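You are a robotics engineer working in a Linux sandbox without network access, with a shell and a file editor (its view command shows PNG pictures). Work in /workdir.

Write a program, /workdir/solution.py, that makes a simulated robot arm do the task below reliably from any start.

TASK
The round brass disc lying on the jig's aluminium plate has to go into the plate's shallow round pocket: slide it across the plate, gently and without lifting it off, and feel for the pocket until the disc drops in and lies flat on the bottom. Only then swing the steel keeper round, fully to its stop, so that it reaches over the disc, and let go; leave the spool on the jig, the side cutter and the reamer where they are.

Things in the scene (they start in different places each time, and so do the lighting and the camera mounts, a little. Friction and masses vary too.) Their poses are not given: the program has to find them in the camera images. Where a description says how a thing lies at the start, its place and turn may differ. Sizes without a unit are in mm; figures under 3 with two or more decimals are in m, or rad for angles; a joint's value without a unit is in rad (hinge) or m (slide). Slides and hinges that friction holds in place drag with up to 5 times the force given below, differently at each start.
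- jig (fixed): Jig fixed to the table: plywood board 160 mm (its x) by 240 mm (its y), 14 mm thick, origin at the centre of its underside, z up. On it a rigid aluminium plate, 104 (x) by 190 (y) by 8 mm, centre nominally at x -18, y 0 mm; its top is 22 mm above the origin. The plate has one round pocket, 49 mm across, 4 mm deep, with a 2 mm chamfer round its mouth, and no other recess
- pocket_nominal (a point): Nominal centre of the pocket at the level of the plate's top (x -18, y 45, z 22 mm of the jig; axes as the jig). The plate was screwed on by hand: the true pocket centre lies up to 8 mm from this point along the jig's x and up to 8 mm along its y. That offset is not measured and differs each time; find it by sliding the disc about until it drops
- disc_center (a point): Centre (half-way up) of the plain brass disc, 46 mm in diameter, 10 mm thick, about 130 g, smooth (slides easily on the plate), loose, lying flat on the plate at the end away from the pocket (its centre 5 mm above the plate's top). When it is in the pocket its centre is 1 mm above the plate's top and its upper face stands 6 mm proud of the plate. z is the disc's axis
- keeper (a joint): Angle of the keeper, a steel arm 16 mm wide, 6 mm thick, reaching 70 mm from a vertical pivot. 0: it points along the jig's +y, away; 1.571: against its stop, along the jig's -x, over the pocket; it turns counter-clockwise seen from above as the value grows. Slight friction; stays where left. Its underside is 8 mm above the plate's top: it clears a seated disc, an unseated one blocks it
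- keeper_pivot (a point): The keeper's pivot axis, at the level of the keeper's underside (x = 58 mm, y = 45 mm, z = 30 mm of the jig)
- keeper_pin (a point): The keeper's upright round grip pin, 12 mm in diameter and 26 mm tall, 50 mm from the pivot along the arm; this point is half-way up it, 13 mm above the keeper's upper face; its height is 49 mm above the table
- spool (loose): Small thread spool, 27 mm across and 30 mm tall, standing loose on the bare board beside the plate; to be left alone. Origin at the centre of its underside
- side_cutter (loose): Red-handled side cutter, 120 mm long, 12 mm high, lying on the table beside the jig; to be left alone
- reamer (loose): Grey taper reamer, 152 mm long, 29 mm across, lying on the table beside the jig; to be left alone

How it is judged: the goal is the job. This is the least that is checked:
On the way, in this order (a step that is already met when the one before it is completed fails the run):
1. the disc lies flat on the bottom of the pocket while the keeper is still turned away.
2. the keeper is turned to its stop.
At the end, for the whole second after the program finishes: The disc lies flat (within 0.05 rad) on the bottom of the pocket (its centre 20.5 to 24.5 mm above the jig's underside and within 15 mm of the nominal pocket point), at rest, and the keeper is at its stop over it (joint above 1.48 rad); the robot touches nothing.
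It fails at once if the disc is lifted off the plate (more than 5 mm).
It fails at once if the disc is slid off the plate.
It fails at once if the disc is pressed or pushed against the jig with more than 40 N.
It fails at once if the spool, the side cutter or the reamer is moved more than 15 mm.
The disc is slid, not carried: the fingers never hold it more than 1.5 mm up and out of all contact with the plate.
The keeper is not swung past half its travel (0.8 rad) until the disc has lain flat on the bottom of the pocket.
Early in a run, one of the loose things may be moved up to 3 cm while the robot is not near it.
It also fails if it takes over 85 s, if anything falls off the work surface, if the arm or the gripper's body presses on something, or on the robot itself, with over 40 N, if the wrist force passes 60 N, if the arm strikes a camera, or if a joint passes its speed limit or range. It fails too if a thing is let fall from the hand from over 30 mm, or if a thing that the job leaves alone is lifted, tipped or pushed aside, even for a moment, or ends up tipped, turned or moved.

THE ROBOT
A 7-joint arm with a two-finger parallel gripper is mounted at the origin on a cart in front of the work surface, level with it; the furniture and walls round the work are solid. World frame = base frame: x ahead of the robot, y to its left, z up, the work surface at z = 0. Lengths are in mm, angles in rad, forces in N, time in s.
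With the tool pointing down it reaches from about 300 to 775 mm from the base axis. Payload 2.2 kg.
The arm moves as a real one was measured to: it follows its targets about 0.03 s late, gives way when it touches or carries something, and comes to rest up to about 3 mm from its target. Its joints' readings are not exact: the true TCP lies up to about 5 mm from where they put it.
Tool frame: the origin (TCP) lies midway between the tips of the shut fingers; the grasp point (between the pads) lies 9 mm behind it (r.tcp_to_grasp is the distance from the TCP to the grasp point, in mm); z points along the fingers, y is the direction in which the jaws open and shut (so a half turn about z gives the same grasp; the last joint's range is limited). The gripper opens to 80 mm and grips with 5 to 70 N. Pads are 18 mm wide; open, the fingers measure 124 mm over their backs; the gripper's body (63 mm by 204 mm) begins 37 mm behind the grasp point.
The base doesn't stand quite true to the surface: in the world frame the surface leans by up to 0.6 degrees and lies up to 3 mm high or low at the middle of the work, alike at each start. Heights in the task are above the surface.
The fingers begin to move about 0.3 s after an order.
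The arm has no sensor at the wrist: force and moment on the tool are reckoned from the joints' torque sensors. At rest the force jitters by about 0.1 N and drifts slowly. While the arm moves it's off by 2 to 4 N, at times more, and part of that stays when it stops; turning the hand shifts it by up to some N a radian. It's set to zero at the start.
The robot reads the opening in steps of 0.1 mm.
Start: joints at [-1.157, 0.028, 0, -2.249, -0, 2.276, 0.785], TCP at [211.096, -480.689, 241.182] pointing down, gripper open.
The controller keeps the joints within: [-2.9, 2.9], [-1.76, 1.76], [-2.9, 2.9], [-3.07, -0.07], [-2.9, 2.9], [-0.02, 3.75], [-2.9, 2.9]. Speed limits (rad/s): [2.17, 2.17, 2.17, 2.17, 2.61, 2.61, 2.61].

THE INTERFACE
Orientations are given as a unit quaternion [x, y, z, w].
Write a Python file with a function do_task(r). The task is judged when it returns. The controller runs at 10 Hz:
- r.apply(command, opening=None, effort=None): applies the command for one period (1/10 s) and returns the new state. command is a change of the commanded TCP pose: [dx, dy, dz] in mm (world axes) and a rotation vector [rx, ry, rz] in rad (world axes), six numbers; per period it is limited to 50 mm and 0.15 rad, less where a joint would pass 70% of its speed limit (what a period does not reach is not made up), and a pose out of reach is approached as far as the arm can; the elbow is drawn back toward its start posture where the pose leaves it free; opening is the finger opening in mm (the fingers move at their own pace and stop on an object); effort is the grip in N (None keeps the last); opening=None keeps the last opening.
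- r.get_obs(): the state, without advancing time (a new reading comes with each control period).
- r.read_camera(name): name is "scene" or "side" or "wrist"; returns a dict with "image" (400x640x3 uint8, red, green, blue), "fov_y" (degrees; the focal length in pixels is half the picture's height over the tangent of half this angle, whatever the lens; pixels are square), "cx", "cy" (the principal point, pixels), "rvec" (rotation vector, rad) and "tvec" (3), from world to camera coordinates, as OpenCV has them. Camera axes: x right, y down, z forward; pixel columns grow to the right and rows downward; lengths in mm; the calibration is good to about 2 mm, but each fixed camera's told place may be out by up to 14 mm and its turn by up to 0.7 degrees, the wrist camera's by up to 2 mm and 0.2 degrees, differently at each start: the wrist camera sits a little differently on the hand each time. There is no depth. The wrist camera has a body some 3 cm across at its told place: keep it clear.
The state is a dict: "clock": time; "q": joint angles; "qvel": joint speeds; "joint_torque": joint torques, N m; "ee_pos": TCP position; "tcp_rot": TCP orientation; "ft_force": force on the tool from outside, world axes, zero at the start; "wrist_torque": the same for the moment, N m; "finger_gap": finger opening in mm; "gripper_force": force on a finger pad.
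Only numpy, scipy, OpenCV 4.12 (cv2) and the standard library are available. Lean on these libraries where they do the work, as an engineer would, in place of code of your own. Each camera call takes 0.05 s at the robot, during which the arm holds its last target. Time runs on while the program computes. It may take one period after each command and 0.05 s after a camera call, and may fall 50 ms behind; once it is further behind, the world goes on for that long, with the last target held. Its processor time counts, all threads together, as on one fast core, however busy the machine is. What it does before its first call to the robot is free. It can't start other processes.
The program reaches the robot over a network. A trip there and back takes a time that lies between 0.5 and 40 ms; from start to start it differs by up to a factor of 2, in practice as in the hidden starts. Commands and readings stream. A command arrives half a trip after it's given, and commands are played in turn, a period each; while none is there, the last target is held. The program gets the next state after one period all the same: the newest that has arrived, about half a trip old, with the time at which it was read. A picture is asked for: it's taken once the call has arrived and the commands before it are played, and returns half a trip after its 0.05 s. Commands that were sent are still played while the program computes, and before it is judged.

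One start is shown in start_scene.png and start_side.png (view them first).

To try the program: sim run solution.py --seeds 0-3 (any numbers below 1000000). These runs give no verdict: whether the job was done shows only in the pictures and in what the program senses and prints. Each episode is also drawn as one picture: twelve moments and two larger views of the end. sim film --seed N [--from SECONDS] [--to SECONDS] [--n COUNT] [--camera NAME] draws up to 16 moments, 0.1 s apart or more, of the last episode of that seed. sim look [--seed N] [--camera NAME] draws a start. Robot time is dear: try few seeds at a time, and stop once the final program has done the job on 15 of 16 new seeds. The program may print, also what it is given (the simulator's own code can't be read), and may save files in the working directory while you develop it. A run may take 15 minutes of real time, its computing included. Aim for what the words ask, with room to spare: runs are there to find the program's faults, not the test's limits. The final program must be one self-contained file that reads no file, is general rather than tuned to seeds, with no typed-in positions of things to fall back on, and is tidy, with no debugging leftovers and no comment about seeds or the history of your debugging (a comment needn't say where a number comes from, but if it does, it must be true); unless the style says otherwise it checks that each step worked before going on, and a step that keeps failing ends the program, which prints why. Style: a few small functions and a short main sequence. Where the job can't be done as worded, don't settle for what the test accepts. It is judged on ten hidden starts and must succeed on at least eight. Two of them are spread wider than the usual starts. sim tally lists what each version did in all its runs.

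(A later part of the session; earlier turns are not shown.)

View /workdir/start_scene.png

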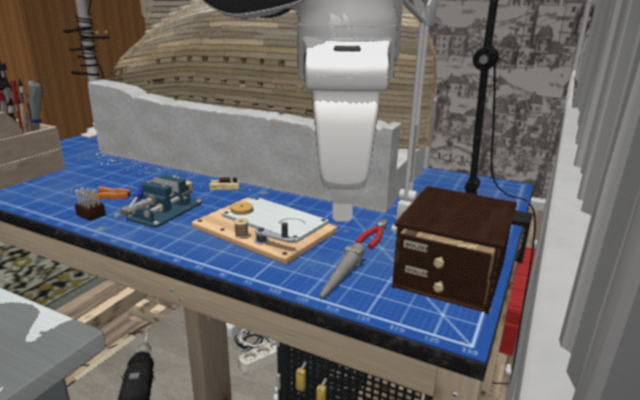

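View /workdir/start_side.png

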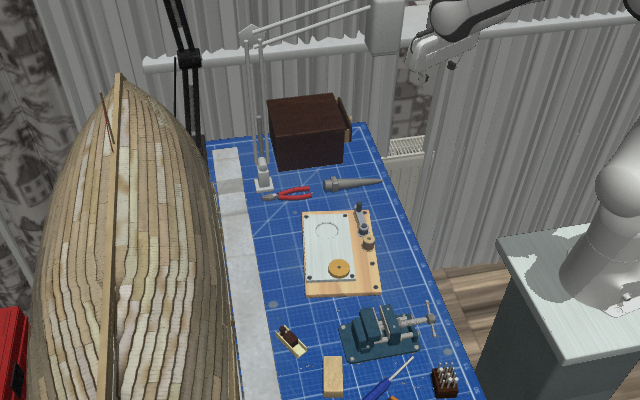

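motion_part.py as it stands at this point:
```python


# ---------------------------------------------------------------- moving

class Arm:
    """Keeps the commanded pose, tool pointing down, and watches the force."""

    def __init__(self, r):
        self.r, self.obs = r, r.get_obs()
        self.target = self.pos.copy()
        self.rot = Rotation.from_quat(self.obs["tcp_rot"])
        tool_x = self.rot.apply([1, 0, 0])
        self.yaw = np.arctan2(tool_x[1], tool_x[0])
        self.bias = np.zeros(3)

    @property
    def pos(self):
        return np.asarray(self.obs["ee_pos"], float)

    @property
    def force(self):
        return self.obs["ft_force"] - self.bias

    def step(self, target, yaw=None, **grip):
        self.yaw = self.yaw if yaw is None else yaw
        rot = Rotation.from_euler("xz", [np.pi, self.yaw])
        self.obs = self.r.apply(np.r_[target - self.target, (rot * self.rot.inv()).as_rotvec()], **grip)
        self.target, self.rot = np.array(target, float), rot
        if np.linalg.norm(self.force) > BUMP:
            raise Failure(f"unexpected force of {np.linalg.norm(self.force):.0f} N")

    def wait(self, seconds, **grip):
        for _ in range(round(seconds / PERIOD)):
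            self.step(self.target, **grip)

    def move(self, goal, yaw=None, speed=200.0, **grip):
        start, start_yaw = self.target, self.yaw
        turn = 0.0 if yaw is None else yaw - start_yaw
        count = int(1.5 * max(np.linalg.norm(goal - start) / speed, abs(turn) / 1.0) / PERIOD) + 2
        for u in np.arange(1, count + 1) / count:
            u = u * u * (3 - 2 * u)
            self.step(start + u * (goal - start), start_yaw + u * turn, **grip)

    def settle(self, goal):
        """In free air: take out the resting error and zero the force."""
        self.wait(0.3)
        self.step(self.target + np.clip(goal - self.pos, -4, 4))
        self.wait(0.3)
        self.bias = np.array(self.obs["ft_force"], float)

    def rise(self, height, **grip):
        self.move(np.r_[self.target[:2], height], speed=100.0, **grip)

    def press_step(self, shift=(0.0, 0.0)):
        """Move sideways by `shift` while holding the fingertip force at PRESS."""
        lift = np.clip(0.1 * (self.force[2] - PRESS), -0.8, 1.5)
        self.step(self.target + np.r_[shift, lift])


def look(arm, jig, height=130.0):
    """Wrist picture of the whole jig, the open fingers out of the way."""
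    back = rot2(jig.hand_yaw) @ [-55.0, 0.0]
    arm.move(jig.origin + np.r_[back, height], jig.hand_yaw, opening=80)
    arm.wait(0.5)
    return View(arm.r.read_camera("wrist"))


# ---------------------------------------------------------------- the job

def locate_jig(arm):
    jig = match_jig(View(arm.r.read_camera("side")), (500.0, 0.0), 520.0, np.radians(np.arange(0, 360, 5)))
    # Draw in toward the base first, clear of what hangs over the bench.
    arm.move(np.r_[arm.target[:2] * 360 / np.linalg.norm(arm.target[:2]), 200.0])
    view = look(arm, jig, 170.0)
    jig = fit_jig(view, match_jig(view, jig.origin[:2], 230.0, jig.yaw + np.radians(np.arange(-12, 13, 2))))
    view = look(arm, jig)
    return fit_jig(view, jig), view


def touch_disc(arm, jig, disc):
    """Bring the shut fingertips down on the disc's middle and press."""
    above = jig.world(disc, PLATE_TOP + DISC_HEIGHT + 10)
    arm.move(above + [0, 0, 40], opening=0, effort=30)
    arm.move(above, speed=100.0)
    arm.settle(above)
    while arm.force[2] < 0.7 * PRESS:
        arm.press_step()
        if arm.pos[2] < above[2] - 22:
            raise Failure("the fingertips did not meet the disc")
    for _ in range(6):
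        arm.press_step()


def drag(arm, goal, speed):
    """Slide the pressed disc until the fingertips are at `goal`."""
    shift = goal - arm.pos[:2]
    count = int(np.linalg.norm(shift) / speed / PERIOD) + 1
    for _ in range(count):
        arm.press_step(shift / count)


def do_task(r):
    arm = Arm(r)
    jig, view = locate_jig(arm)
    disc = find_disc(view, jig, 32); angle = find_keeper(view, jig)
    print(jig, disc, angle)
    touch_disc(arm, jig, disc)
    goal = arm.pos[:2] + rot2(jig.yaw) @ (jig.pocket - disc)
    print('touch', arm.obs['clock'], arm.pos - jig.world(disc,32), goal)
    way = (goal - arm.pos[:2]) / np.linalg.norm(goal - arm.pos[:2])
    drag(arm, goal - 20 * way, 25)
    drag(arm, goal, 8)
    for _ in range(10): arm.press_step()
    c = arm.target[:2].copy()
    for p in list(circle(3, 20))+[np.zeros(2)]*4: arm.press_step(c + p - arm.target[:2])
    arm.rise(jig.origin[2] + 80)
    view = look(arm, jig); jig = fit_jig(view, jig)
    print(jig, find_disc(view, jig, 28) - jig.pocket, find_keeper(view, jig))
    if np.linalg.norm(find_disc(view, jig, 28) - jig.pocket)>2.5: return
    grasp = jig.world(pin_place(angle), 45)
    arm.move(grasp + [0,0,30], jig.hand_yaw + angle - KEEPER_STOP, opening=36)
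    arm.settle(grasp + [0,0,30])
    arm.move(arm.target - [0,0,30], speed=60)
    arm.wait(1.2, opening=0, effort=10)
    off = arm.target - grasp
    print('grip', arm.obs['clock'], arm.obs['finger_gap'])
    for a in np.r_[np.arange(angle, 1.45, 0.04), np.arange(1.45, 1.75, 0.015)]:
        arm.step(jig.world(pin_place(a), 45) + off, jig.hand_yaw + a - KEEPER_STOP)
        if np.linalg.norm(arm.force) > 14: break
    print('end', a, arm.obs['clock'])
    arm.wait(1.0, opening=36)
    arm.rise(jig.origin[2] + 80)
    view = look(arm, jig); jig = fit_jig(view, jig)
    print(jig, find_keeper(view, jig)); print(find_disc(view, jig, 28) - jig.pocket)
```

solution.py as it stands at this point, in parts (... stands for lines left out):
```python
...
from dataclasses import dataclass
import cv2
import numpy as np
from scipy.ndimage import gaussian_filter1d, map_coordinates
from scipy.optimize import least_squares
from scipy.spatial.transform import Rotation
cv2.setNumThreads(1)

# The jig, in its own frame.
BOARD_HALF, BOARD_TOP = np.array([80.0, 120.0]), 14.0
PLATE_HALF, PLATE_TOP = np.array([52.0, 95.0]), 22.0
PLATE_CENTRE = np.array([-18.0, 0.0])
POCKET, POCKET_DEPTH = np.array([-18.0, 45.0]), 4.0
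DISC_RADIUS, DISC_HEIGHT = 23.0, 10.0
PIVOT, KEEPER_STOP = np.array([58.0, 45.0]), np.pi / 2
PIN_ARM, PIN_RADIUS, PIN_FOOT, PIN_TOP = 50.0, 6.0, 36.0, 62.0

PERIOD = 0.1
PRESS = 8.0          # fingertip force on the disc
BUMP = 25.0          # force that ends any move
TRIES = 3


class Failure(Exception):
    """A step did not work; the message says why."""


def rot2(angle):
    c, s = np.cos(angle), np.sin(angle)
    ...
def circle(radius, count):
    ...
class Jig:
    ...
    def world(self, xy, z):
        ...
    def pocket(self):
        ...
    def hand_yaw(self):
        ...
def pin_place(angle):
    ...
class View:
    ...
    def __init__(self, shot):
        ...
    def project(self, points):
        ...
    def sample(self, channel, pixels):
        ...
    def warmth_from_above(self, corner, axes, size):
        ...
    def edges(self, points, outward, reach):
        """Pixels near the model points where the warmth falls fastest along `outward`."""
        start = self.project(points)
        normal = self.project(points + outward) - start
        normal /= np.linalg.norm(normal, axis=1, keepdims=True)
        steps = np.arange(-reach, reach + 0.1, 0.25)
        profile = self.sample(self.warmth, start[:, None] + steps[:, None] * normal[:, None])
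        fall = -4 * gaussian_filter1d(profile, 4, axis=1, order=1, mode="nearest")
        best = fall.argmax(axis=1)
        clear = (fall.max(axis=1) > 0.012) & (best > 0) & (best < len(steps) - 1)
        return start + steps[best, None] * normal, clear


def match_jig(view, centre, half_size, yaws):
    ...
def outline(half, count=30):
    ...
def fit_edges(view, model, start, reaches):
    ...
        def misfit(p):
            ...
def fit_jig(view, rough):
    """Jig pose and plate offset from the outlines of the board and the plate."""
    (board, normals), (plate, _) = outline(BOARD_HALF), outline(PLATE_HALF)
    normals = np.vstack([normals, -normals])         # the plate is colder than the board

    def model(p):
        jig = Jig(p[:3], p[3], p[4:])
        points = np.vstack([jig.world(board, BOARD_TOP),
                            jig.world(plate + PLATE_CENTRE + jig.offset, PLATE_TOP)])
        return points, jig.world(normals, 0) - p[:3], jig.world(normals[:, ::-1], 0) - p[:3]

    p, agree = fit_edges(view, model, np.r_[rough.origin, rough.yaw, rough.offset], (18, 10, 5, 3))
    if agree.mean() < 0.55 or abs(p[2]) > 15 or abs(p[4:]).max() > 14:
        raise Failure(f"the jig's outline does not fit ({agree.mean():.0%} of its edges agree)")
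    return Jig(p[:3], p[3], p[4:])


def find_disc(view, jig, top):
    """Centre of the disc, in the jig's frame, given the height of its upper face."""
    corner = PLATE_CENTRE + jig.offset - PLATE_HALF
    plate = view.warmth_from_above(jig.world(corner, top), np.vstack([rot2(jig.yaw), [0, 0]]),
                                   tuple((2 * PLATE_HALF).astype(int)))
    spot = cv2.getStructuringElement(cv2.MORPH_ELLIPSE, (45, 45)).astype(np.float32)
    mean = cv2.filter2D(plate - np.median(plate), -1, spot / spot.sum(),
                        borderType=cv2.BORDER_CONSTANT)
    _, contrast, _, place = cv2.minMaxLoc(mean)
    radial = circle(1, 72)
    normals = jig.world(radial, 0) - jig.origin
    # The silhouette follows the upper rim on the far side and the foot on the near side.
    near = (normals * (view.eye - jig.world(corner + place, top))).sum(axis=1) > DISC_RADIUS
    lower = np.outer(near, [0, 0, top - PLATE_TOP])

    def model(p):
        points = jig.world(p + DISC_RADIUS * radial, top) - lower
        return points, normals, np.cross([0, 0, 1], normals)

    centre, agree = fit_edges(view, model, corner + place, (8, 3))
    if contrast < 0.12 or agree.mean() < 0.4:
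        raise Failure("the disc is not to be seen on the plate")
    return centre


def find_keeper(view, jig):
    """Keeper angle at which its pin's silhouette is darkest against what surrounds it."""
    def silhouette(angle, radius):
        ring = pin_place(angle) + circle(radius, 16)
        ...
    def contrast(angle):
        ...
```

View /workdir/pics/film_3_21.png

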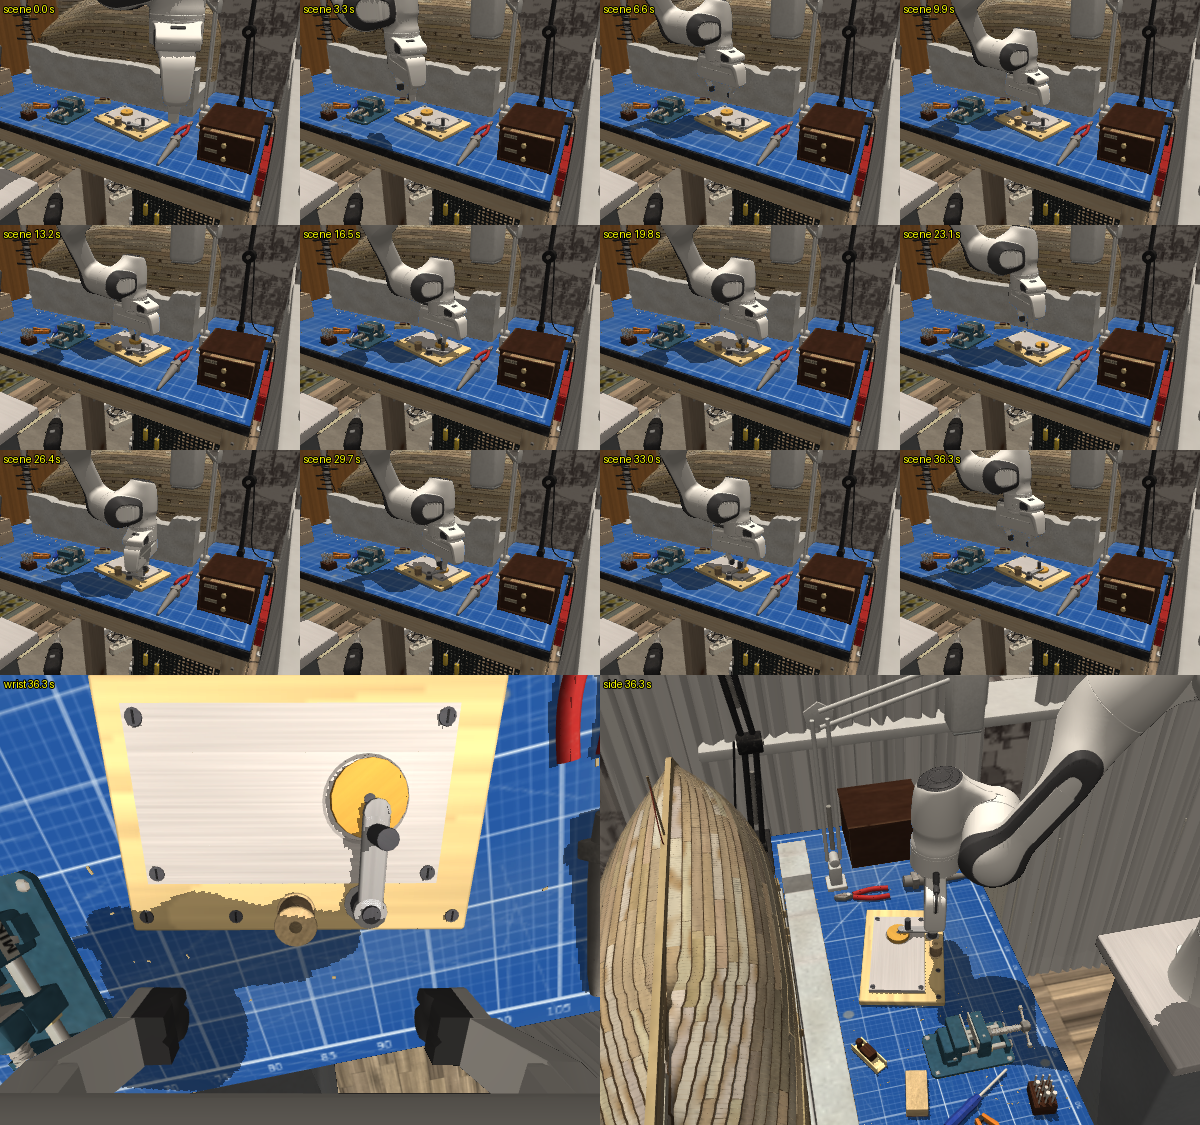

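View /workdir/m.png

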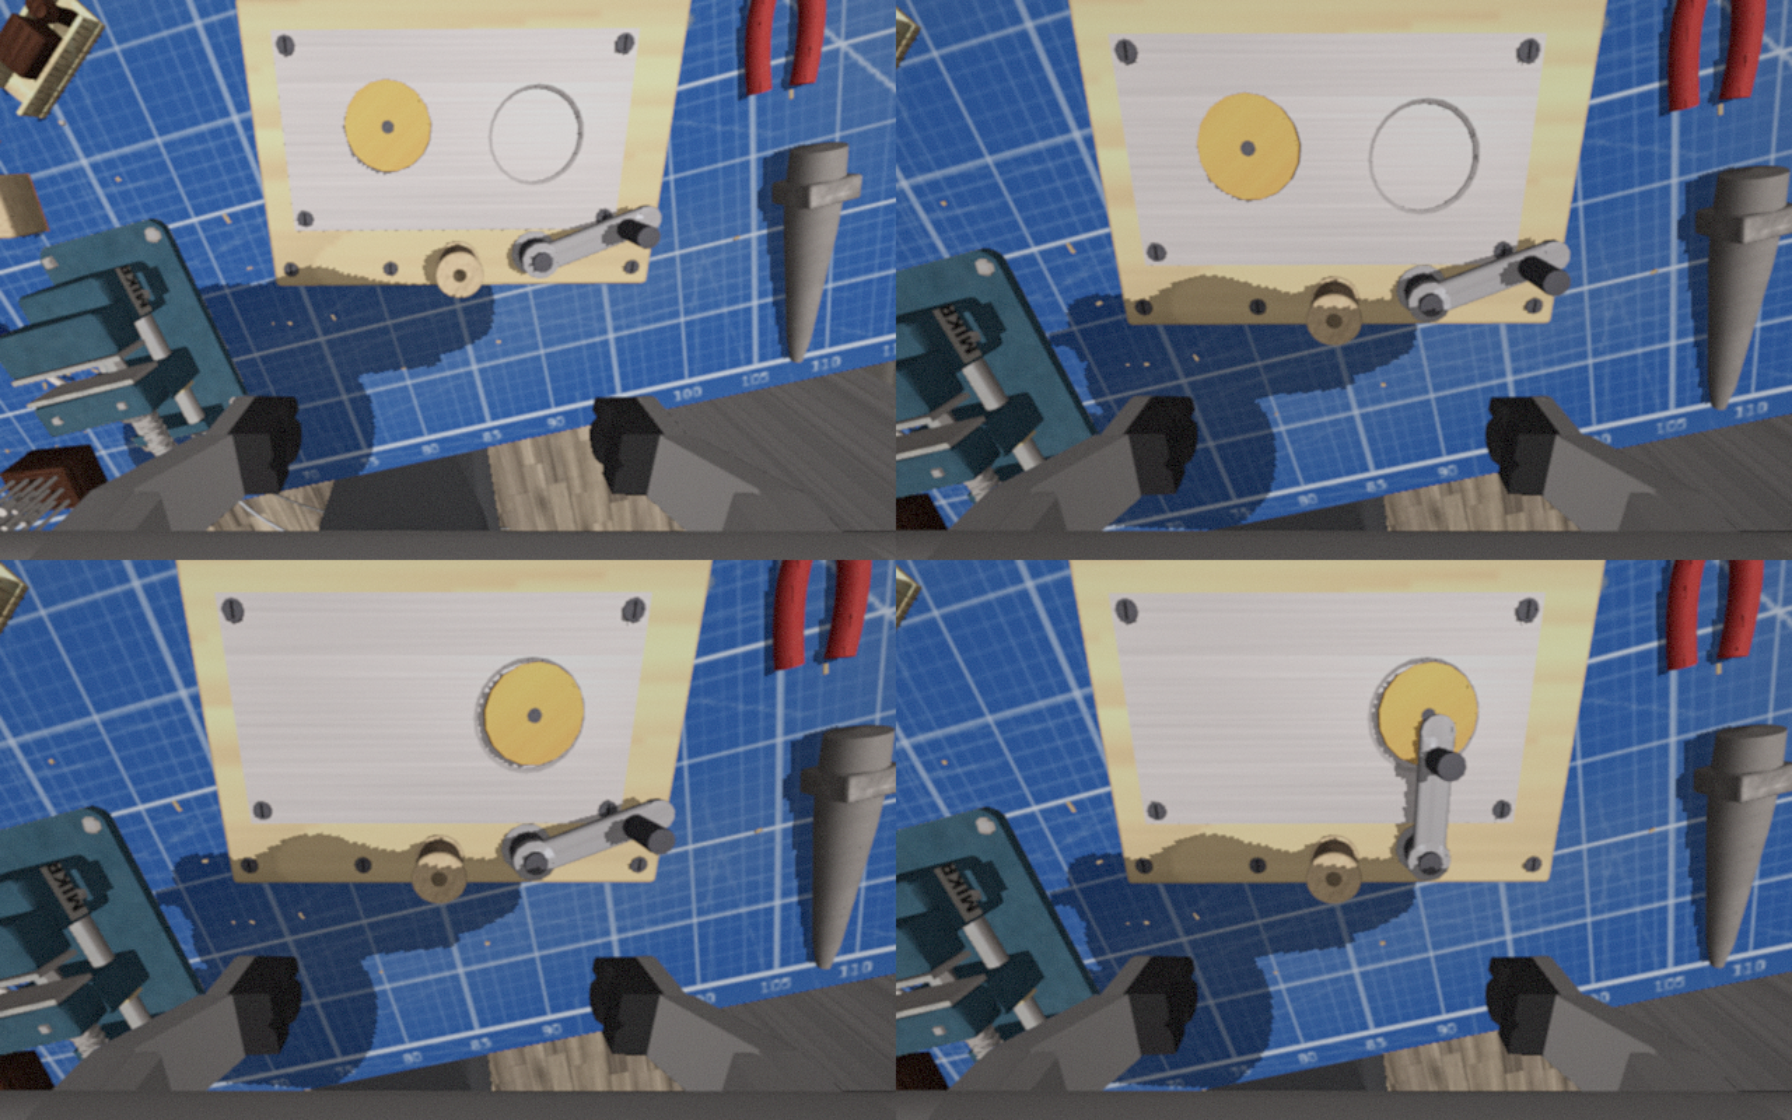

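```bash
cd /workdir; python3 - <<'E'
v=open('vision_part.py').read(); m=open('motion_part.py').read()
def rep(s,a,b):
    assert s.count(a)==1,a
    return s.replace(a,b)
v=rep(v,'''        return start + steps[best, None] * normal, clear
''','''        inside = ((start > 3) & (start < np.array(self.warmth.shape[::-1]) - 4)).all(axis=1)
        return start + steps[best, None] * normal, clear & inside
''')
v=rep(v,'''    (board, normals), (plate, _) = outline(BOARD_HALF), outline(PLATE_HALF)
    normals = np.vstack([normals, -normals])         # the plate is colder than the board
''','''    (board, outward), (plate, _) = outline(BOARD_HALF), outline(PLATE_HALF)
    normals = np.vstack([outward, -outward])         # the plate is colder than the board
''')
v=rep(v,'''        jig = Jig(p[:3], p[3], p[4:])
        points = np.vstack([jig.world(board, BOARD_TOP),''','''        jig, inset = Jig(p[:3], p[3], p[4:6]), p[6]  # the board's edge may look drawn in a little
        points = np.vstack([jig.world(board - inset * outward, BOARD_TOP),''')
v=rep(v,"rough.offset], (18","rough.offset, 0], (18")
v=rep(v,"    return Jig(p[:3], p[3], p[4:])","    return Jig(p[:3], p[3], p[4:6])")
v=rep(v,'''PRESS = 8.0          # fingertip force on the disc
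BUMP = 25.0          # force that ends any move
''','''PRESS = 8.0          # fingertip force on the disc
STOP_FORCE = 7.0     # push on the pin that shows the keeper is against its stop
BUMP = 25.0          # force that ends the program
DROP = 3.4           # fall of the fingertips that shows the disc is on the bottom
''')
v=rep(v,'''PIVOT, KEEPER''','''DISC_TOP = PLATE_TOP + DISC_HEIGHT
PIVOT, KEEPER''')
v=rep(v,"DISC_RADIUS, DISC_HEIGHT = 23.0, 10.0\nDISC_TOP = PLATE_TOP + DISC_HEIGHT\n","DISC_RADIUS, DISC_TOP = 23.0, 32.0\n")
m=m[:m.index('def look(')]
m=rep(m,'''        if np.linalg.norm(self.force) > BUMP:
            raise Failure(f"unexpected force of {np.linalg.norm(self.force):.0f} N")
''','''        if np.linalg.norm(self.force) > BUMP:
            self.r.apply(np.r_[self.pos - self.target, 0, 0, 0])
            raise Failure(f"unexpected force of {np.linalg.norm(self.force):.0f} N")
''')
m=rep(m,'''    def rise(self, height, **grip):
        self.move(np.r_[self.target[:2], height], speed=100.0, **grip)
''','''    def rise(self, height):
        self.move(np.r_[self.target[:2], height], speed=100.0)
''')
m=m.rstrip()+'''

    def drag(self, goal, speed):
        """Slide the pressed disc until the fingertips are at `goal`."""
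        shift = goal - self.pos[:2]
        count = int(np.linalg.norm(shift) / speed / PERIOD) + 1
        for _ in range(count):
            self.press_step(shift / count)

    def picture(self):
        self.wait(0.5)
        return View(self.r.read_camera("wrist"))


# ---------------------------------------------------------------- the job

def look(arm, jig, height=135.0):
    """Wrist picture of the whole jig, the open fingers out of the way."""
    back = rot2(jig.hand_yaw) @ [-38.0, 0.0]
    arm.move(jig.origin + np.r_[back, height], jig.hand_yaw, opening=80)
    return arm.picture()


def locate_jig(arm):
    """Search the arm's reach from the side camera, then measure from the wrist."""
    side = View(arm.r.read_camera("side"))
    jig = match_jig(side, (500.0, 0.0), 520.0, np.radians(np.arange(0, 360, 5)))
    # Draw in toward the base first, clear of the lamp that hangs over the bench.
    arm.move(np.r_[arm.target[:2] * 360 / np.linalg.norm(arm.target[:2]), 200.0])
    for _ in range(TRIES):
        view = look(arm, jig, 165.0)
        jig = match_jig(view, jig.origin[:2], 230.0, jig.yaw + np.radians(np.arange(-12, 13, 2)))
        try:
            jig = fit_jig(view, jig)
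            view = look(arm, jig)
            return fit_jig(view, jig), view
        except Failure as why:
            print(f"looking again: {why}")
    raise Failure("the jig could not be measured")


def touch_disc(arm, jig, disc):
    """Press the shut fingertips on the disc's middle; returns where the disc lies."""
    arm.move(jig.world(disc, DISC_TOP + 65))
    disc = find_disc(arm.picture(), jig, DISC_TOP)   # afresh: it may have been moved
    above = jig.world(disc, DISC_TOP + 9)
    arm.move(above + [0, 0, 30], speed=40.0, opening=0, effort=30)
    arm.move(above, speed=80.0)
    arm.settle(above)
    while arm.force[2] < 0.7 * PRESS:
        arm.press_step()
        if arm.target[2] < above[2] - 26:
            raise Failure("the fingertips did not meet the disc")
    for _ in range(6):
        arm.press_step()
    if arm.pos[2] > above[2] - 3:
        raise Failure("the hand was stopped above the disc")
    return disc


def feel_for_pocket(arm, level):
    """Spiral outward until the fingertips fall below `level`, then rub the disc home."""
    centre, turn = arm.target[:2], 0.0
    while arm.pos[2] > level - DROP:
        radius = 1 + 0.6 * turn
        if radius > 12:
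            return False
        arm.press_step(centre + rot2(turn) @ [radius, 0] - arm.target[:2])
        turn += min(0.4, 1.5 / radius)
    centre = arm.pos[:2]
    for point in [*circle(3.0, 16), *np.zeros((4, 2))]:
        arm.press_step(centre + point - arm.target[:2])
    return arm.pos[2] < level - DROP


def seat_disc(arm, jig, disc):
    """Slide the disc until it is both felt and seen in the pocket; returns the last picture."""
    run_in = 20.0                                    # this far out the disc still lies level
    level = jig.origin[2] + DISC_TOP
    for _ in range(TRIES):
        way = rot2(jig.yaw) @ (jig.pocket - touch_disc(arm, jig, disc))
        goal, length = arm.pos[:2] + way, np.linalg.norm(way)
        if length > run_in:
            arm.drag(goal - way * run_in / length, 25.0)
            level = arm.pos[2]
        arm.drag(goal, 8.0)
        dropped = feel_for_pocket(arm, level)
        fall = level - arm.pos[2]
        arm.rise(jig.origin[2] + PIN_TOP + 15)
        view = look(arm, jig)
        disc = find_disc(view, jig, DISC_TOP - POCKET_DEPTH * dropped)
        miss = np.linalg.norm(disc - jig.pocket)
        print(f"disc fell {fall:.1f} mm and lies {miss:.1f} mm from the pocket's centre")
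        if dropped and miss < 3.5:
            return view
    raise Failure("the disc did not go into the pocket")


def swing_keeper(arm, jig, angle):
    """Take the pin, jaws along its path, and turn it until it stalls. True if it did."""
    def pose(a):
        return jig.world(pin_place(a), PIN_FOOT + 11), jig.hand_yaw + a - KEEPER_STOP

    grasp, yaw = pose(angle)
    clearance = np.array([0, 0, 26.0])
    arm.move(grasp + clearance, yaw, opening=36)
    arm.settle(grasp + clearance)
    arm.move(arm.target - clearance, speed=60.0)
    arm.wait(1.0, opening=0, effort=10)
    stalled = False
    if abs(arm.obs["finger_gap"] - 2 * PIN_RADIUS) < 3:
        trim, trail = arm.target - grasp, [arm.pos] * 3
        while not stalled and angle < KEEPER_STOP + 0.3:
            near = angle > KEEPER_STOP - 0.12
            angle += 0.015 if near else 0.04
            place, yaw = pose(angle)
            arm.step(place + trim, yaw)
            trail.append(arm.pos)
            push = arm.force[:2] @ rot2(jig.yaw + angle)[:, 0]
            stalled = near and push > STOP_FORCE and np.linalg.norm(trail[-1] - trail[-4]) < 0.8
        arm.move(arm.pos + 0.25 * (arm.target - arm.pos), speed=20.0)   # ease off before letting go
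    arm.wait(0.8, opening=36)
    arm.rise(grasp[2] + clearance[2])
    return stalled


def close_keeper(arm, jig, view):
    """Swing the keeper until it is both felt and seen at its stop."""
    angle = find_keeper(view, jig)
    for _ in range(TRIES):
        stalled = swing_keeper(arm, jig, angle)
        angle = find_keeper(look(arm, jig), jig)
        print(f"keeper at {angle:.2f} rad, stop {'felt' if stalled else 'not felt'}")
        if stalled and angle > KEEPER_STOP - 0.07:
            return
    raise Failure("the keeper did not reach its stop")


def do_task(r):
    arm = Arm(r)
    try:
        jig, view = locate_jig(arm)
        view = seat_disc(arm, jig, find_disc(view, jig, DISC_TOP))
        close_keeper(arm, jig, view)
        print("done")
    except Failure as why:
        print(f"stopped: {why}")
'''
open('solution.py','w').write(v+m)
E
cat solution.py wrap.py > dev.py
cat > chk.py <<'E'
import pickle,sys,glob,numpy as np
import solution as S
from solution import *
_f=S.fit_edges; last={}
def fe(*a):
    p,g=_f(*a); last['p']=p; last['g']=g.mean(); return p,g
S.fit_edges=fe
_g=S.gaussian_filter1d
def gf(x,*a,**k):
    y=_g(x,*a,**k)
    if y.ndim==1: last['s']=y
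    return y
S.gaussian_filter1d=gf
np.set_printoptions(precision=1,suppress=True,floatmode='fixed')
for f in sorted(glob.glob('logs/*'))[-int(sys.argv[1]):]:
    L,Sh=pickle.load(open(f,'rb')); print(f)
    j=match_jig(View(Sh[0][1]),(500,0),520,np.radians(np.arange(0,360,5)))
    j=match_jig(View(Sh[1][1]),j.origin[:2],230,j.yaw+np.radians(np.arange(-12,13,2)))
    for i,(n,c,o) in enumerate(Sh[1:]):
        v=View(c); s=' %4.1f '%o['clock']
        try:
            if o['ee_pos'][2]>120:
                k=fit_jig(v,j); s+='%s %.1f° %s inset %.1f agree %.2f'%(k.origin,np.degrees(k.yaw),k.offset,last['p'][6],last['g'])
                if i<2: j=k
                a=find_keeper(v,j); sc=last['s']; far=abs(np.arange(len(sc))-sc.argmax())>10
                s+=' | keeper %.2f score %.2f next %.2f'%(a,sc.max(),sc[far].max())
            d=find_disc(v,j,32 if i<3 else 28); s+=' | disc %s %.2f'%(d-j.pocket,last['g'])
        except Failure as e: s+=' FAIL '+str(e)
        print(s)
E
python3 chk.py 1; sim run dev.py --seeds 23-26; python3 chk.py 4
```

```text
logs/1799215507683.pkl
  5.1 [ 546.2 -193.1    2.7] 165.2° [ 7.4 -4.5] inset 1.0 agree 0.82 | keeper 0.40 score 0.85 next 0.02 | disc [ -4.4 -80.4] 0.76
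  6.2 [ 546.5 -193.3    2.9] 165.2° [ 7.5 -4.5] inset 1.1 agree 0.81 | keeper 0.40 score 0.92 next 0.07 | disc [ -4.6 -80.1] 0.60
 22.4 [ 546.7 -193.1    3.0] 165.2° [ 7.5 -4.5] inset 1.1 agree 0.81 | keeper 0.40 score 0.92 next 0.07 | disc [-0.9 -0.7] 0.46
 34.9 [ 546.6 -193.2    3.0] 165.2° [ 7.5 -4.5] inset 1.1 agree 0.85 | keeper 1.58 score 0.78 next 0.00 | disc [-0.9  1.2] 0.83
seed 23: ran (37.32 s, 0.23 s of it while the program computed)
  peaks (forces smoothed over 0.04 s; joint_speed as a share of its limit): {'wrist_N': 13.94, 'joint_speed': 0.28}
  printed:
    disc fell 4.1 mm and lies 1.2 mm from the pocket's centre
    keeper at 1.56 rad, stop felt
    done
    /workdir/logs/1799215647444.pkl
seed 24: ran (34.39 s, 0.12 s of it while the program computed)
  peaks (forces smoothed over 0.04 s; joint_speed as a share of its limit): {'wrist_N': 10.98, 'joint_speed': 0.28}
  printed:
    disc fell 4.1 mm and lies 1.9 mm from the pocket's centre
    keeper at 1.56 rad, stop felt
    done
    /workdir/logs/1799215645905.pkl
seed 25: ran (20.78 s, 0.12 s of it while the program computed)
  peaks (forces smoothed over 0.04 s; joint_speed as a share of its limit): {'wrist_N': 10.63, 'joint_speed': 0.28}
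  printed:
    stopped: unexpected force of 27 N
    /workdir/logs/1799215634469.pkl
seed 26: ran (37.56 s, 0.17 s of it while the program computed)
  peaks (forces smoothed over 0.04 s; joint_speed as a share of its limit): {'wrist_N': 11.76, 'joint_speed': 0.29}
  printed:
    disc fell 4.1 mm and lies 1.3 mm from the pocket's centre
    keeper at 1.56 rad, stop felt
    done
    /workdir/logs/1799215649110.pkl
seed 23 drawn, picture: /workdir/pics/film_7_23.png
seed 24 drawn, picture: /workdir/pics/film_7_24.png
seed 25 drawn, picture: /workdir/pics/film_7_25.png
seed 26 drawn, picture: /workdir/pics/film_7_26.png
4 run
logs/1799215634469.pkl
  4.5 [ 446.6 -197.4    2.8] 174.7° [-1.9  4.9] inset 1.0 agree 0.92 | keeper 0.08 score 0.72 next 0.08 | disc [  -9.4 -112.7] 0.72
  5.5 [ 446.7 -197.7    3.0] 174.7° [-1.8  4.8] inset 1.1 agree 0.89 | keeper 0.08 score 0.72 next 0.11 | disc [  -9.4 -112.7] 0.69
  7.0  | disc [  -8.5 -112.6] 0.69
logs/1799215645905.pkl
  4.9 [ 495.1 -169.1    2.3] 179.6° [ 7.5 -7.2] inset 0.9 agree 0.97 | keeper 0.36 score 0.96 next 0.14 | disc [ -5.8 -89.1] 0.64
  5.9 [ 495.0 -169.3    2.2] 179.5° [ 7.5 -7.2] inset 1.1 agree 0.93 | keeper 0.36 score 1.00 next 0.06 | disc [ -5.5 -89.2] 0.57
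  7.3  | disc [ -4.1 -89.4] 0.50
 21.8 [ 495.2 -169.1    2.3] 179.5° [ 7.4 -7.1] inset 1.1 agree 0.94 | keeper 0.36 score 0.99 next 0.08 | disc [-0.7  1.8] 0.64
 33.1 [ 495.1 -169.2    2.3] 179.5° [ 7.4 -7.2] inset 1.1 agree 0.97 | keeper 1.56 score 0.99 next -0.05 | disc [-0.7  1.9] 0.69
logs/1799215647444.pkl
  5.2 [ 540.2 -178.5    3.9] 166.0° [-6.4 -0.3] inset 0.5 agree 0.95 | keeper 0.14 score 0.62 next 0.07 | disc [ 10.2 -87.9] 0.56
  6.2 [ 540.3 -178.7    4.1] 165.9° [-6.9 -0.3] inset 0.6 agree 0.81 | keeper 0.16 score 0.89 next -0.01 | disc [ 10.6 -87.8] 0.53
  7.4  | disc [ 11.3 -88.6] 0.56
 22.4 [ 540.5 -178.5    4.4] 165.9° [-6.9 -0.3] inset 0.7 agree 0.81 | keeper 0.16 score 0.90 next -0.00 | disc [-1.0  0.6] 0.79
 36.0 [ 540.5 -178.6    4.3] 165.9° [-6.9 -0.3] inset 0.7 agree 0.82 | keeper 1.56 score 0.71 next -0.05 | disc [-0.9  0.7] 0.76
logs/1799215649110.pkl
  5.0 [ 489.0 -158.2    3.5] 186.4° [7.7 0.6] inset 1.0 agree 0.95 | keeper 0.10 score 0.81 next 0.09 | disc [  0.8 -99.1] 0.56
  6.1 [ 489.1 -158.4    3.5] 186.4° [7.6 0.5] inset 1.2 agree 0.93 | keeper 0.10 score 0.82 next 0.09 | disc [  0.1 -97.5] 0.57
  7.4  | disc [  1.7 -97.7] 0.49
 23.6 [ 489.2 -158.2    3.6] 186.4° [7.6 0.5] inset 1.2 agree 0.94 | keeper 0.10 score 0.85 next 0.07 | disc [-1.2  0.5] 0.56
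 36.3 [ 489.1 -158.4    3.5] 186.4° [7.5 0.5] inset 1.2 agree 0.95 | keeper 1.56 score 0.77 next 0.07 | disc [-0.7  1.6] 0.56
```

```bash
cd /workdir; python3 - <<'E'
import pickle,numpy as np,cv2,glob
from solution import *
import solution as S
np.set_printoptions(precision=2,suppress=True,floatmode='fixed',linewidth=200)
L,Sh=pickle.load(open('logs/1799215634469.pkl','rb'))
for t,o in L[-28:]: print('%.1f'%o['clock'],o['ee_pos'],t-o['ee_pos'],o['ft_force'],o['finger_gap'],o['qvel'])
print(L[-1][1]['q'])
for f in sorted(glob.glob('logs/*')):
    L,Sh=pickle.load(open(f,'rb')); print(max((np.linalg.norm(o['ft_force']),o['clock']) for t,o in L if o['ee_pos'][2]>70))
ims=[]
_f=S.fit_edges; last={}
def fe(v,m,*a):
    p,g=_f(v,m,*a); last.update(p=p,g=g,m=m); return p,g
S.fit_edges=fe
for f in sorted(glob.glob('logs/*'))[-2:]:
    L,Sh=pickle.load(open(f,'rb'))
    j=match_jig(View(Sh[0][1]),(500,0),520,np.radians(np.arange(0,360,5)))
    j=match_jig(View(Sh[1][1]),j.origin[:2],230,j.yaw+np.radians(np.arange(-12,13,2))); j=fit_jig(View(Sh[1][1]),j);j=fit_jig(View(Sh[2][1]),j)
    row=[]
    for i in (2,3,4):
        v=View(Sh[i][1]); d=find_disc(v,j,32 if i<4 else 28); P,N,T=last['m'](d); u=v.project(P); c=(u.mean(0)-70).astype(int)
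        im=cv2.resize(Sh[i][1]['image'][c[1]:c[1]+140,c[0]:c[0]+140,::-1],None,fx=4,fy=4,interpolation=cv2.INTER_CUBIC)
        for q,e,g in zip(u,v.edges(P,N,3)[0],last['g']):
            cv2.circle(im,tuple(((q-c)*4+1.5).round().astype(int)),2,(0,255,0) if g else (0,0,255),-1)
        row.append(im)
    ims.append(np.hstack(row))
cv2.imwrite('m.png',np.vstack(ims))
E
```

View /workdir/m.png

```text
16.8 [ 464.97 -237.15   35.52] [-2.20 -1.69 -5.13] [-0.23  5.54 10.13] 0.448 [-0.02  0.00  0.00  0.01 -0.00 -0.00 -0.01]
16.9 [ 464.77 -237.92   35.51] [-2.21 -1.69 -5.12] [-0.12  5.15 10.14] 0.448 [-0.02  0.00  0.00  0.01  0.00 -0.00 -0.01]
17.0 [ 464.57 -238.68   35.51] [-2.22 -1.70 -5.11] [-0.09  5.28  9.77] 0.448 [-0.02  0.00 -0.00  0.01 -0.00 -0.00 -0.02]
17.1 [ 464.36 -239.45   35.49] [-2.21 -1.70 -5.12] [0.17 5.41 9.83] 0.448 [-0.02  0.00  0.00  0.01  0.00 -0.00 -0.02]
17.2 [ 464.16 -240.22   35.49] [-2.22 -1.71 -5.15] [0.03 5.24 9.97] 0.448 [-0.02  0.00  0.00  0.00 -0.00 -0.00 -0.02]
17.3 [ 463.95 -240.97   35.47] [-2.21 -1.72 -5.14] [0.21 5.40 9.86] 0.448 [-0.01  0.00 -0.00  0.01  0.00 -0.00 -0.01]
17.4 [ 463.76 -241.73   35.47] [-2.23 -1.73 -5.16] [ 0.25  5.51 10.32] 0.448 [-0.02  0.01 -0.00  0.01  0.00 -0.00 -0.02]
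17.5 [ 463.53 -242.51   35.45] [-2.21 -1.72 -5.11] [ 0.12  5.76 10.28] 0.448 [-0.02  0.00  0.00  0.01 -0.00 -0.00 -0.02]
17.6 [ 463.33 -243.29   35.45] [-2.21 -1.72 -5.09] [ 0.20  5.31 10.20] 0.448 [-0.02  0.00  0.00  0.01 -0.00 -0.00 -0.01]
17.7 [ 463.09 -244.07   35.43] [-2.18 -1.71 -5.06] [ 0.14  5.50 10.16] 0.448 [-0.02  0.00  0.00  0.01 -0.00 -0.00 -0.02]
17.8 [ 462.84 -244.83   35.41] [-2.14 -1.72 -5.03] [ 0.08  5.36 10.09] 0.448 [-0.02  0.00 -0.00  0.00 -0.00 -0.00 -0.01]
17.9 [ 462.52 -245.83   35.36] [-2.02 -1.49 -4.98] [-0.30  4.16 10.17] 0.448 [-0.02  0.01 -0.01  0.01  0.00  0.00 -0.02]
18.0 [ 461.99 -247.40   35.20] [-1.70 -0.69 -4.81] [-0.36  3.02  9.88] 0.448 [-0.02  0.01 -0.01  0.01 -0.00  0.00 -0.03]
18.1 [ 461.19 -249.02   34.60] [-1.11  0.16 -4.22] [-0.55  2.44  9.82] 0.448 [-0.02  0.01  0.00  0.01 -0.00 -0.00 -0.03]
18.2 [ 460.94 -249.75   34.39] [-1.06  0.12 -4.04] [-0.02  2.50  9.20] 0.448 [-0.01  0.01 -0.00  0.01  0.00  0.00 -0.01]
18.3 [ 460.85 -249.99   34.31] [-1.17 -0.41 -4.05] [0.01 3.10 8.79] 0.448 [-0.00  0.00 -0.00  0.00  0.00  0.00 -0.01]
18.4 [ 460.34 -250.56   33.80] [-0.87 -0.62 -3.66] [-0.31  2.95  9.98] 0.448 [-0.02  0.02  0.00  0.01  0.00 -0.01 -0.02]
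18.5 [ 460.30 -250.95   33.78] [ 0.17 -0.22 -3.66] [-1.73  3.48  8.64] 0.448 [-0.00  0.00 -0.00  0.01 -0.00 -0.02  0.00]
18.6 [ 460.32 -250.96   33.77] [ 0.29  0.26 -3.79] [-2.10  3.10  9.21] 0.448 [ 0.00  0.00 -0.00  0.00 -0.00 -0.00 -0.00]
18.7 [ 460.34 -250.89   33.75] [ 0.16  0.78 -3.86] [-2.34  2.72  9.23] 0.448 [ 0.00  0.00 -0.00 -0.00 -0.00 -0.00  0.00]
18.8 [ 460.34 -250.87   33.74] [-0.25  1.30 -3.93] [-2.37  2.16  9.40] 0.448 [-0.00 -0.00  0.00  0.00 -0.00  0.00  0.00]
18.9 [ 460.26 -250.83   33.69] [-0.85  1.61 -3.94] [-1.62  1.75  9.83] 0.448 [-0.00  0.00 -0.00 -0.00  0.00 -0.00  0.00]
19.0 [ 460.20 -250.79   33.65] [-1.65  1.61 -3.93] [-0.77  1.44 10.17] 0.448 [ 0.00  0.00  0.00  0.00  0.00  0.00 -0.00]
19.1 [ 460.16 -250.78   33.59] [-2.49  1.25 -3.86] [-0.72  1.32 11.20] 0.448 [ 0.00 -0.00  0.00 -0.01 -0.00  0.02  0.00]
19.2 [ 460.07 -250.83   33.60] [-3.13  0.55 -3.76] [ 0.44  2.20 10.90] 0.448 [-0.00 -0.00  0.00 -0.01 -0.00  0.01  0.00]
19.3 [ 459.55 -251.29   33.49] [-3.00 -0.06 -3.56] [0.62 1.88 5.78] 0.448 [-0.03  0.01 -0.00 -0.02  0.00  0.00 -0.03]
19.4 [ 456.83 -252.09   31.47] [-0.20 -0.49 -1.98] [-1.47  8.94 28.01] 0.448 [-0.04  0.01  0.02  0.01 -0.01  0.03 -0.03]
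19.5 [ 457.07 -252.71   31.74] [-0.24  0.62 -0.27] [-0.46  0.76  2.99] 0.448 [ 0.00 -0.00  0.00 -0.00 -0.00  0.00  0.00]
[-0.50  0.47 -0.00 -2.30  0.00  2.77  0.37]
(np.float64(3.770535688641624), 0.8833)
(np.float64(4.743926055585161), 4.7417)
(np.float64(5.290447251291729), 6.1083)
(np.float64(8.602939949451965), 5.8917)
(np.float64(3.2611337425581732), 22.4333)
```

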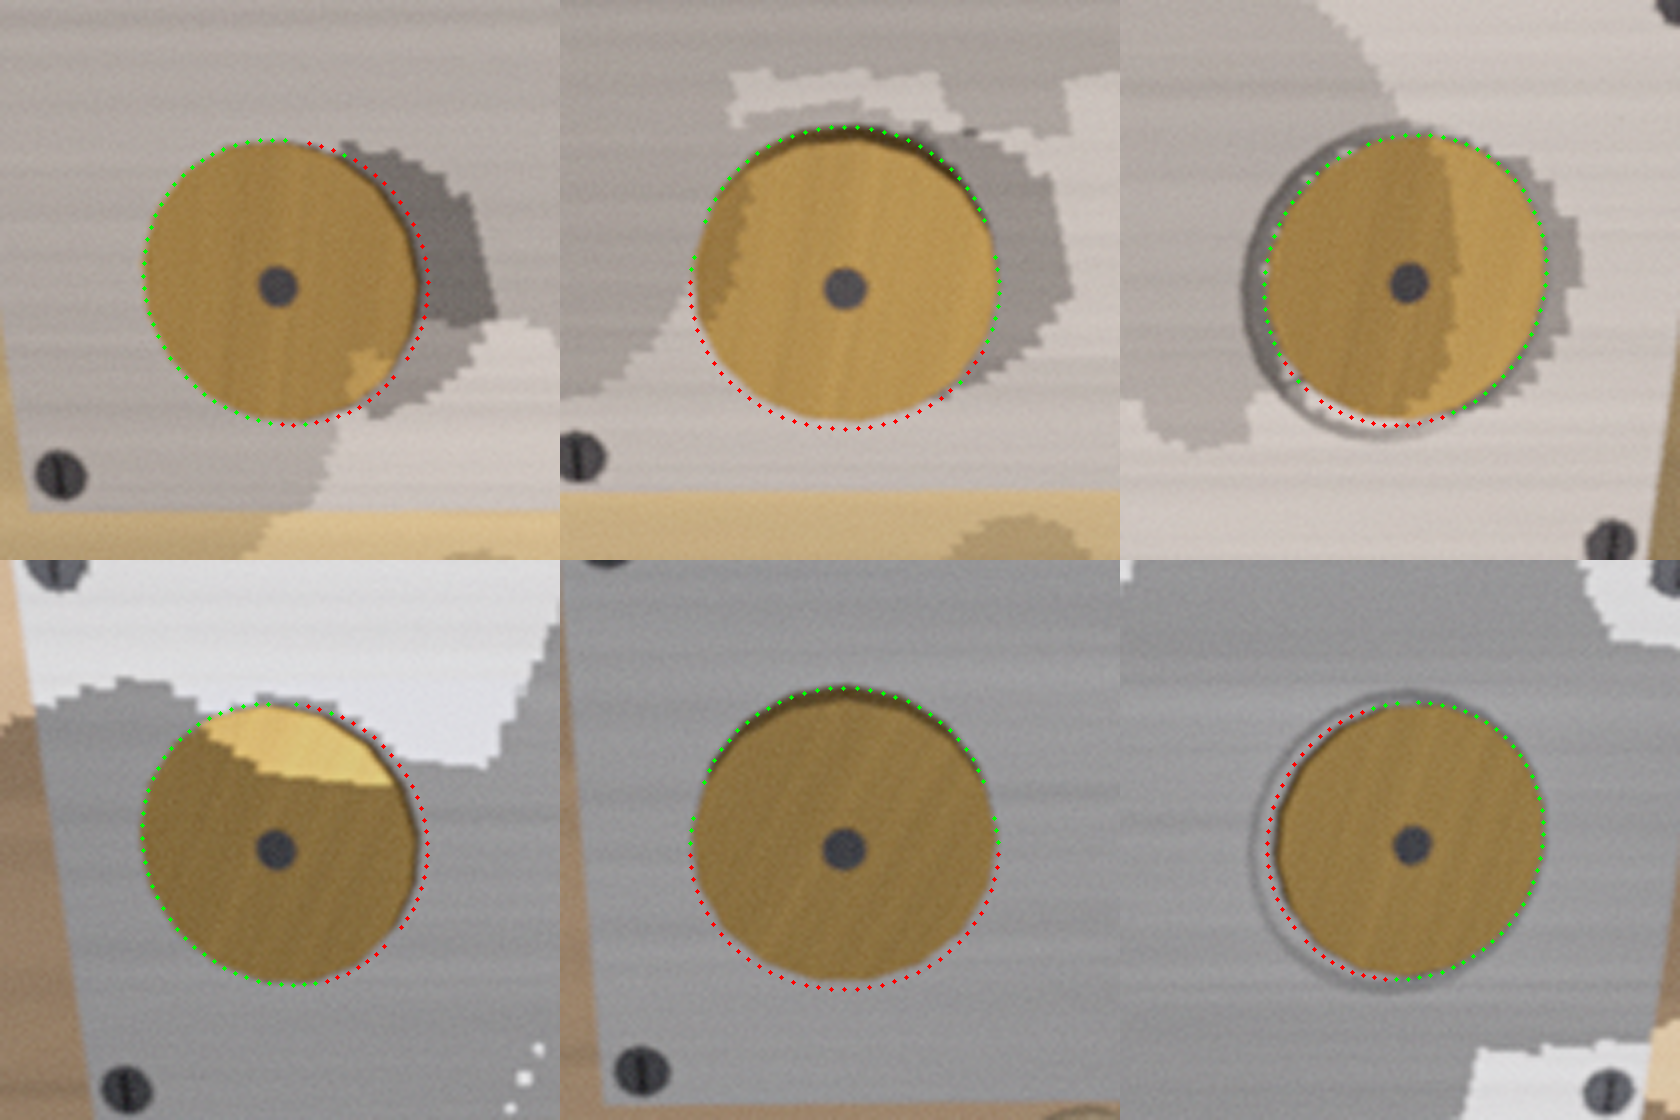

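```bash
cd /workdir; python3 - <<'E'
s=open('solution.py').read()
def rep(a,b):
    global s
    assert s.count(a)==1,a
    s=s.replace(a,b)
rep("jig.world(p + DISC_RADIUS * radial, top)","jig.world(p[:2] + p[2] * radial, top)")
rep('''    centre, agree = fit_edges(view, model, corner + place, (8, 3))
    if contrast < 0.12 or agree.mean() < 0.4:
        raise Failure("the disc is not to be seen on the plate")
    return centre
''','''    p, agree = fit_edges(view, model, np.r_[corner + place, DISC_RADIUS], (8, 3))
    if contrast < 0.1 or agree.mean() < 0.5 or abs(p[2] - DISC_RADIUS) > 3:
        raise Failure("the disc is not to be seen on the plate")
    return p[:2]
''')
rep('''PRESS = 8.0          # fingertip force on the disc
''','''PRESS = 6.0          # fingertip force on the disc
MIN_GIVE = 2.2       # the arm is kept sprung this far onto the disc, whatever force it reckons
''')
rep("# force that ends the program","# force that ends the program if two readings in a row show it")
rep('''        self.bias = np.zeros(3)
''','''        self.bias, self.sag = np.zeros(3), 0.0
''')
rep('''    def step(self, target, yaw=None, **grip):
''','''    @property
    def give(self):
        """How far something holds the tool above its target."""
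        return self.pos[2] - self.target[2] - self.sag

    def step(self, target, yaw=None, **grip):
        before = np.linalg.norm(self.force)
''')
rep("if np.linalg.norm(self.force) > BUMP:","if min(before, np.linalg.norm(self.force)) > BUMP:")
rep('''        self.bias = np.array(self.obs["ft_force"], float)
''','''        self.bias = np.array(self.obs["ft_force"], float)
        self.sag = self.pos[2] - self.target[2]
''')
rep('''        lift = np.clip(0.1 * (self.force[2] - PRESS), -0.8, 1.5)
        self.step(self.target + np.r_[shift, lift])''','''        lift = min(0.12 * (self.force[2] - PRESS), 0.3 * (self.give - MIN_GIVE))
        self.step(self.target + np.r_[shift, np.clip(lift, -0.7, 0.7)])''')
rep("while arm.force[2] < 0.7 * PRESS:","while arm.force[2] < 0.7 * PRESS or arm.give < 0.8 * MIN_GIVE:")
open('solution.py','w').write(s)
E
cat solution.py wrap.py > dev.py; python3 chk.py 5 | cut -c1-7,90-; sim run dev.py --seeds 25; sim run dev.py --seeds 27-29
cat > tr.py <<'E'
import pickle,sys,glob,numpy as np,cv2
fs=sorted(glob.glob('logs/*'))[-int(sys.argv[1]):]
for f in fs:
    L,S=pickle.load(open(f,'rb'))
    T=np.array([o['clock'] for t,o in L]);P=np.array([o['ee_pos'] for t,o in L]);F=np.array([o['ft_force'] for t,o in L]);C=np.array([t for t,o in L]);G=np.array([o['finger_gap'] for t,o in L])
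    z0=P[:,2].min(); m=(P[:,2]<z0+4.9)&(G<3); i=np.where(m)[0]
    mid=i[(P[i,2]<z0+3.5)&(P[i,2]>z0+.6)]
    print(f,'contact %.1fs tilted %.1fs Fz med %.1f max %.1f give med %.1f'%(len(i)*.1,len(mid)*.1,np.median(F[m,2]),F[m,2].max(),np.median((P-C)[m,2])),'keeperF max %.1f'%np.linalg.norm(F[abs(G-12)<1.5],axis=1).max(), 'free max %.1f'%np.linalg.norm(F[P[:,2]>70],axis=1).max())
E
python3 tr.py 4
```

```text
logs/17
  5.1 [0.85 next 0.02 | disc [ -4.8 -80.8] 1.00
  6.2 [0.92 next 0.07 | disc [ -4.9 -80.8] 1.00
 22.4 [0.92 next 0.07 | disc [-1.3  0.2] 1.00
 34.9 [0.78 next 0.00 | disc [-1.2  1.0] 0.88
logs/17
  4.5 [0.72 next 0.08 | disc [  -9.5 -113.2] 1.00
  5.5 [0.72 next 0.11 | disc [  -9.5 -113.3] 1.00
  7.0  
logs/17
  4.9 [0.96 next 0.14 | disc [ -5.6 -90.0] 1.00
  5.9 [1.00 next 0.06 | disc [ -5.5 -90.0] 1.00
  7.3  
 21.8 [0.99 next 0.08 | disc [-1.2  1.3] 1.00
 33.1 [0.99 next -0.05 | disc [-1.1  1.4] 0.90
logs/17
  5.2 [0.62 next 0.07 | disc [  9.9 -88.6] 1.00
  6.2 [0.89 next -0.01 | disc [ 10.4 -88.5] 1.00
  7.4  
 22.4 [0.90 next -0.00 | disc [-1.4  0.8] 1.00
 36.0 [0.71 next -0.05 | disc [-1.3  0.8] 0.89
logs/17
  5.0 [81 next 0.09 | disc [  0.2 -98.4] 1.00
  6.1 [82 next 0.09 | disc [  0.1 -98.4] 1.00
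  7.4  
 23.6 [85 next 0.07 | disc [-1.4  1.3] 1.00
 36.3 [77 next 0.07 | disc [-1.3  1.4] 0.90
seed 25: ran (37.6 s, 0.12 s of it while the program computed)
  peaks (forces smoothed over 0.04 s; joint_speed as a share of its limit): {'wrist_N': 8.6, 'joint_speed': 0.29}
  printed:
    disc fell 4.1 mm and lies 1.7 mm from the pocket's centre
    keeper at 1.56 rad, stop felt
    done
    /workdir/logs/1799215744384.pkl
seed 25 drawn, picture: /workdir/pics/film_8_25.png
1 run
seed 27: ran (36.98 s, 0.23 s of it while the program computed)
  peaks (forces smoothed over 0.04 s; joint_speed as a share of its limit): {'wrist_N': 10.6, 'joint_speed': 0.29}
  printed:
    disc fell 4.1 mm and lies 1.6 mm from the pocket's centre
    keeper at 1.56 rad, stop felt
    done
    /workdir/logs/1799215780546.pkl
seed 28: ran (35.98 s, 0.21 s of it while the program computed)
  peaks (forces smoothed over 0.04 s; joint_speed as a share of its limit): {'wrist_N': 11.5, 'joint_speed': 0.28}
  printed:
    disc fell 4.1 mm and lies 1.2 mm from the pocket's centre
    keeper at 1.56 rad, stop felt
    done
    /workdir/logs/1799215778887.pkl
seed 29: ran (45.33 s, 0.24 s of it while the program computed)
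  peaks (forces smoothed over 0.04 s; joint_speed as a share of its limit): {'wrist_N': 12.33, 'joint_speed': 0.28}
  printed:
    disc fell 4.2 mm and lies 1.5 mm from the pocket's centre
    keeper at 1.56 rad, stop felt
    done
    /workdir/logs/1799215788933.pkl
seed 27 drawn, picture: /workdir/pics/film_11_27.png
seed 28 drawn, picture: /workdir/pics/film_11_28.png
seed 29 drawn, picture: /workdir/pics/film_11_29.png
3 run
logs/1799215744384.pkl contact 11.1s tilted 1.4s Fz med 8.0 max 9.5 give med 3.8 keeperF max 9.4 free max 4.7
logs/1799215778887.pkl contact 9.5s tilted 0.4s Fz med 6.7 max 8.0 give med 2.6 keeperF max 10.6 free max 5.0
logs/1799215780546.pkl contact 9.6s tilted 0.3s Fz med 7.6 max 9.6 give med 4.3 keeperF max 7.4 free max 6.6
logs/1799215788933.pkl contact 18.4s tilted 2.6s Fz med 6.5 max 9.1 give med 3.2 keeperF max 11.4 free max 7.7
```

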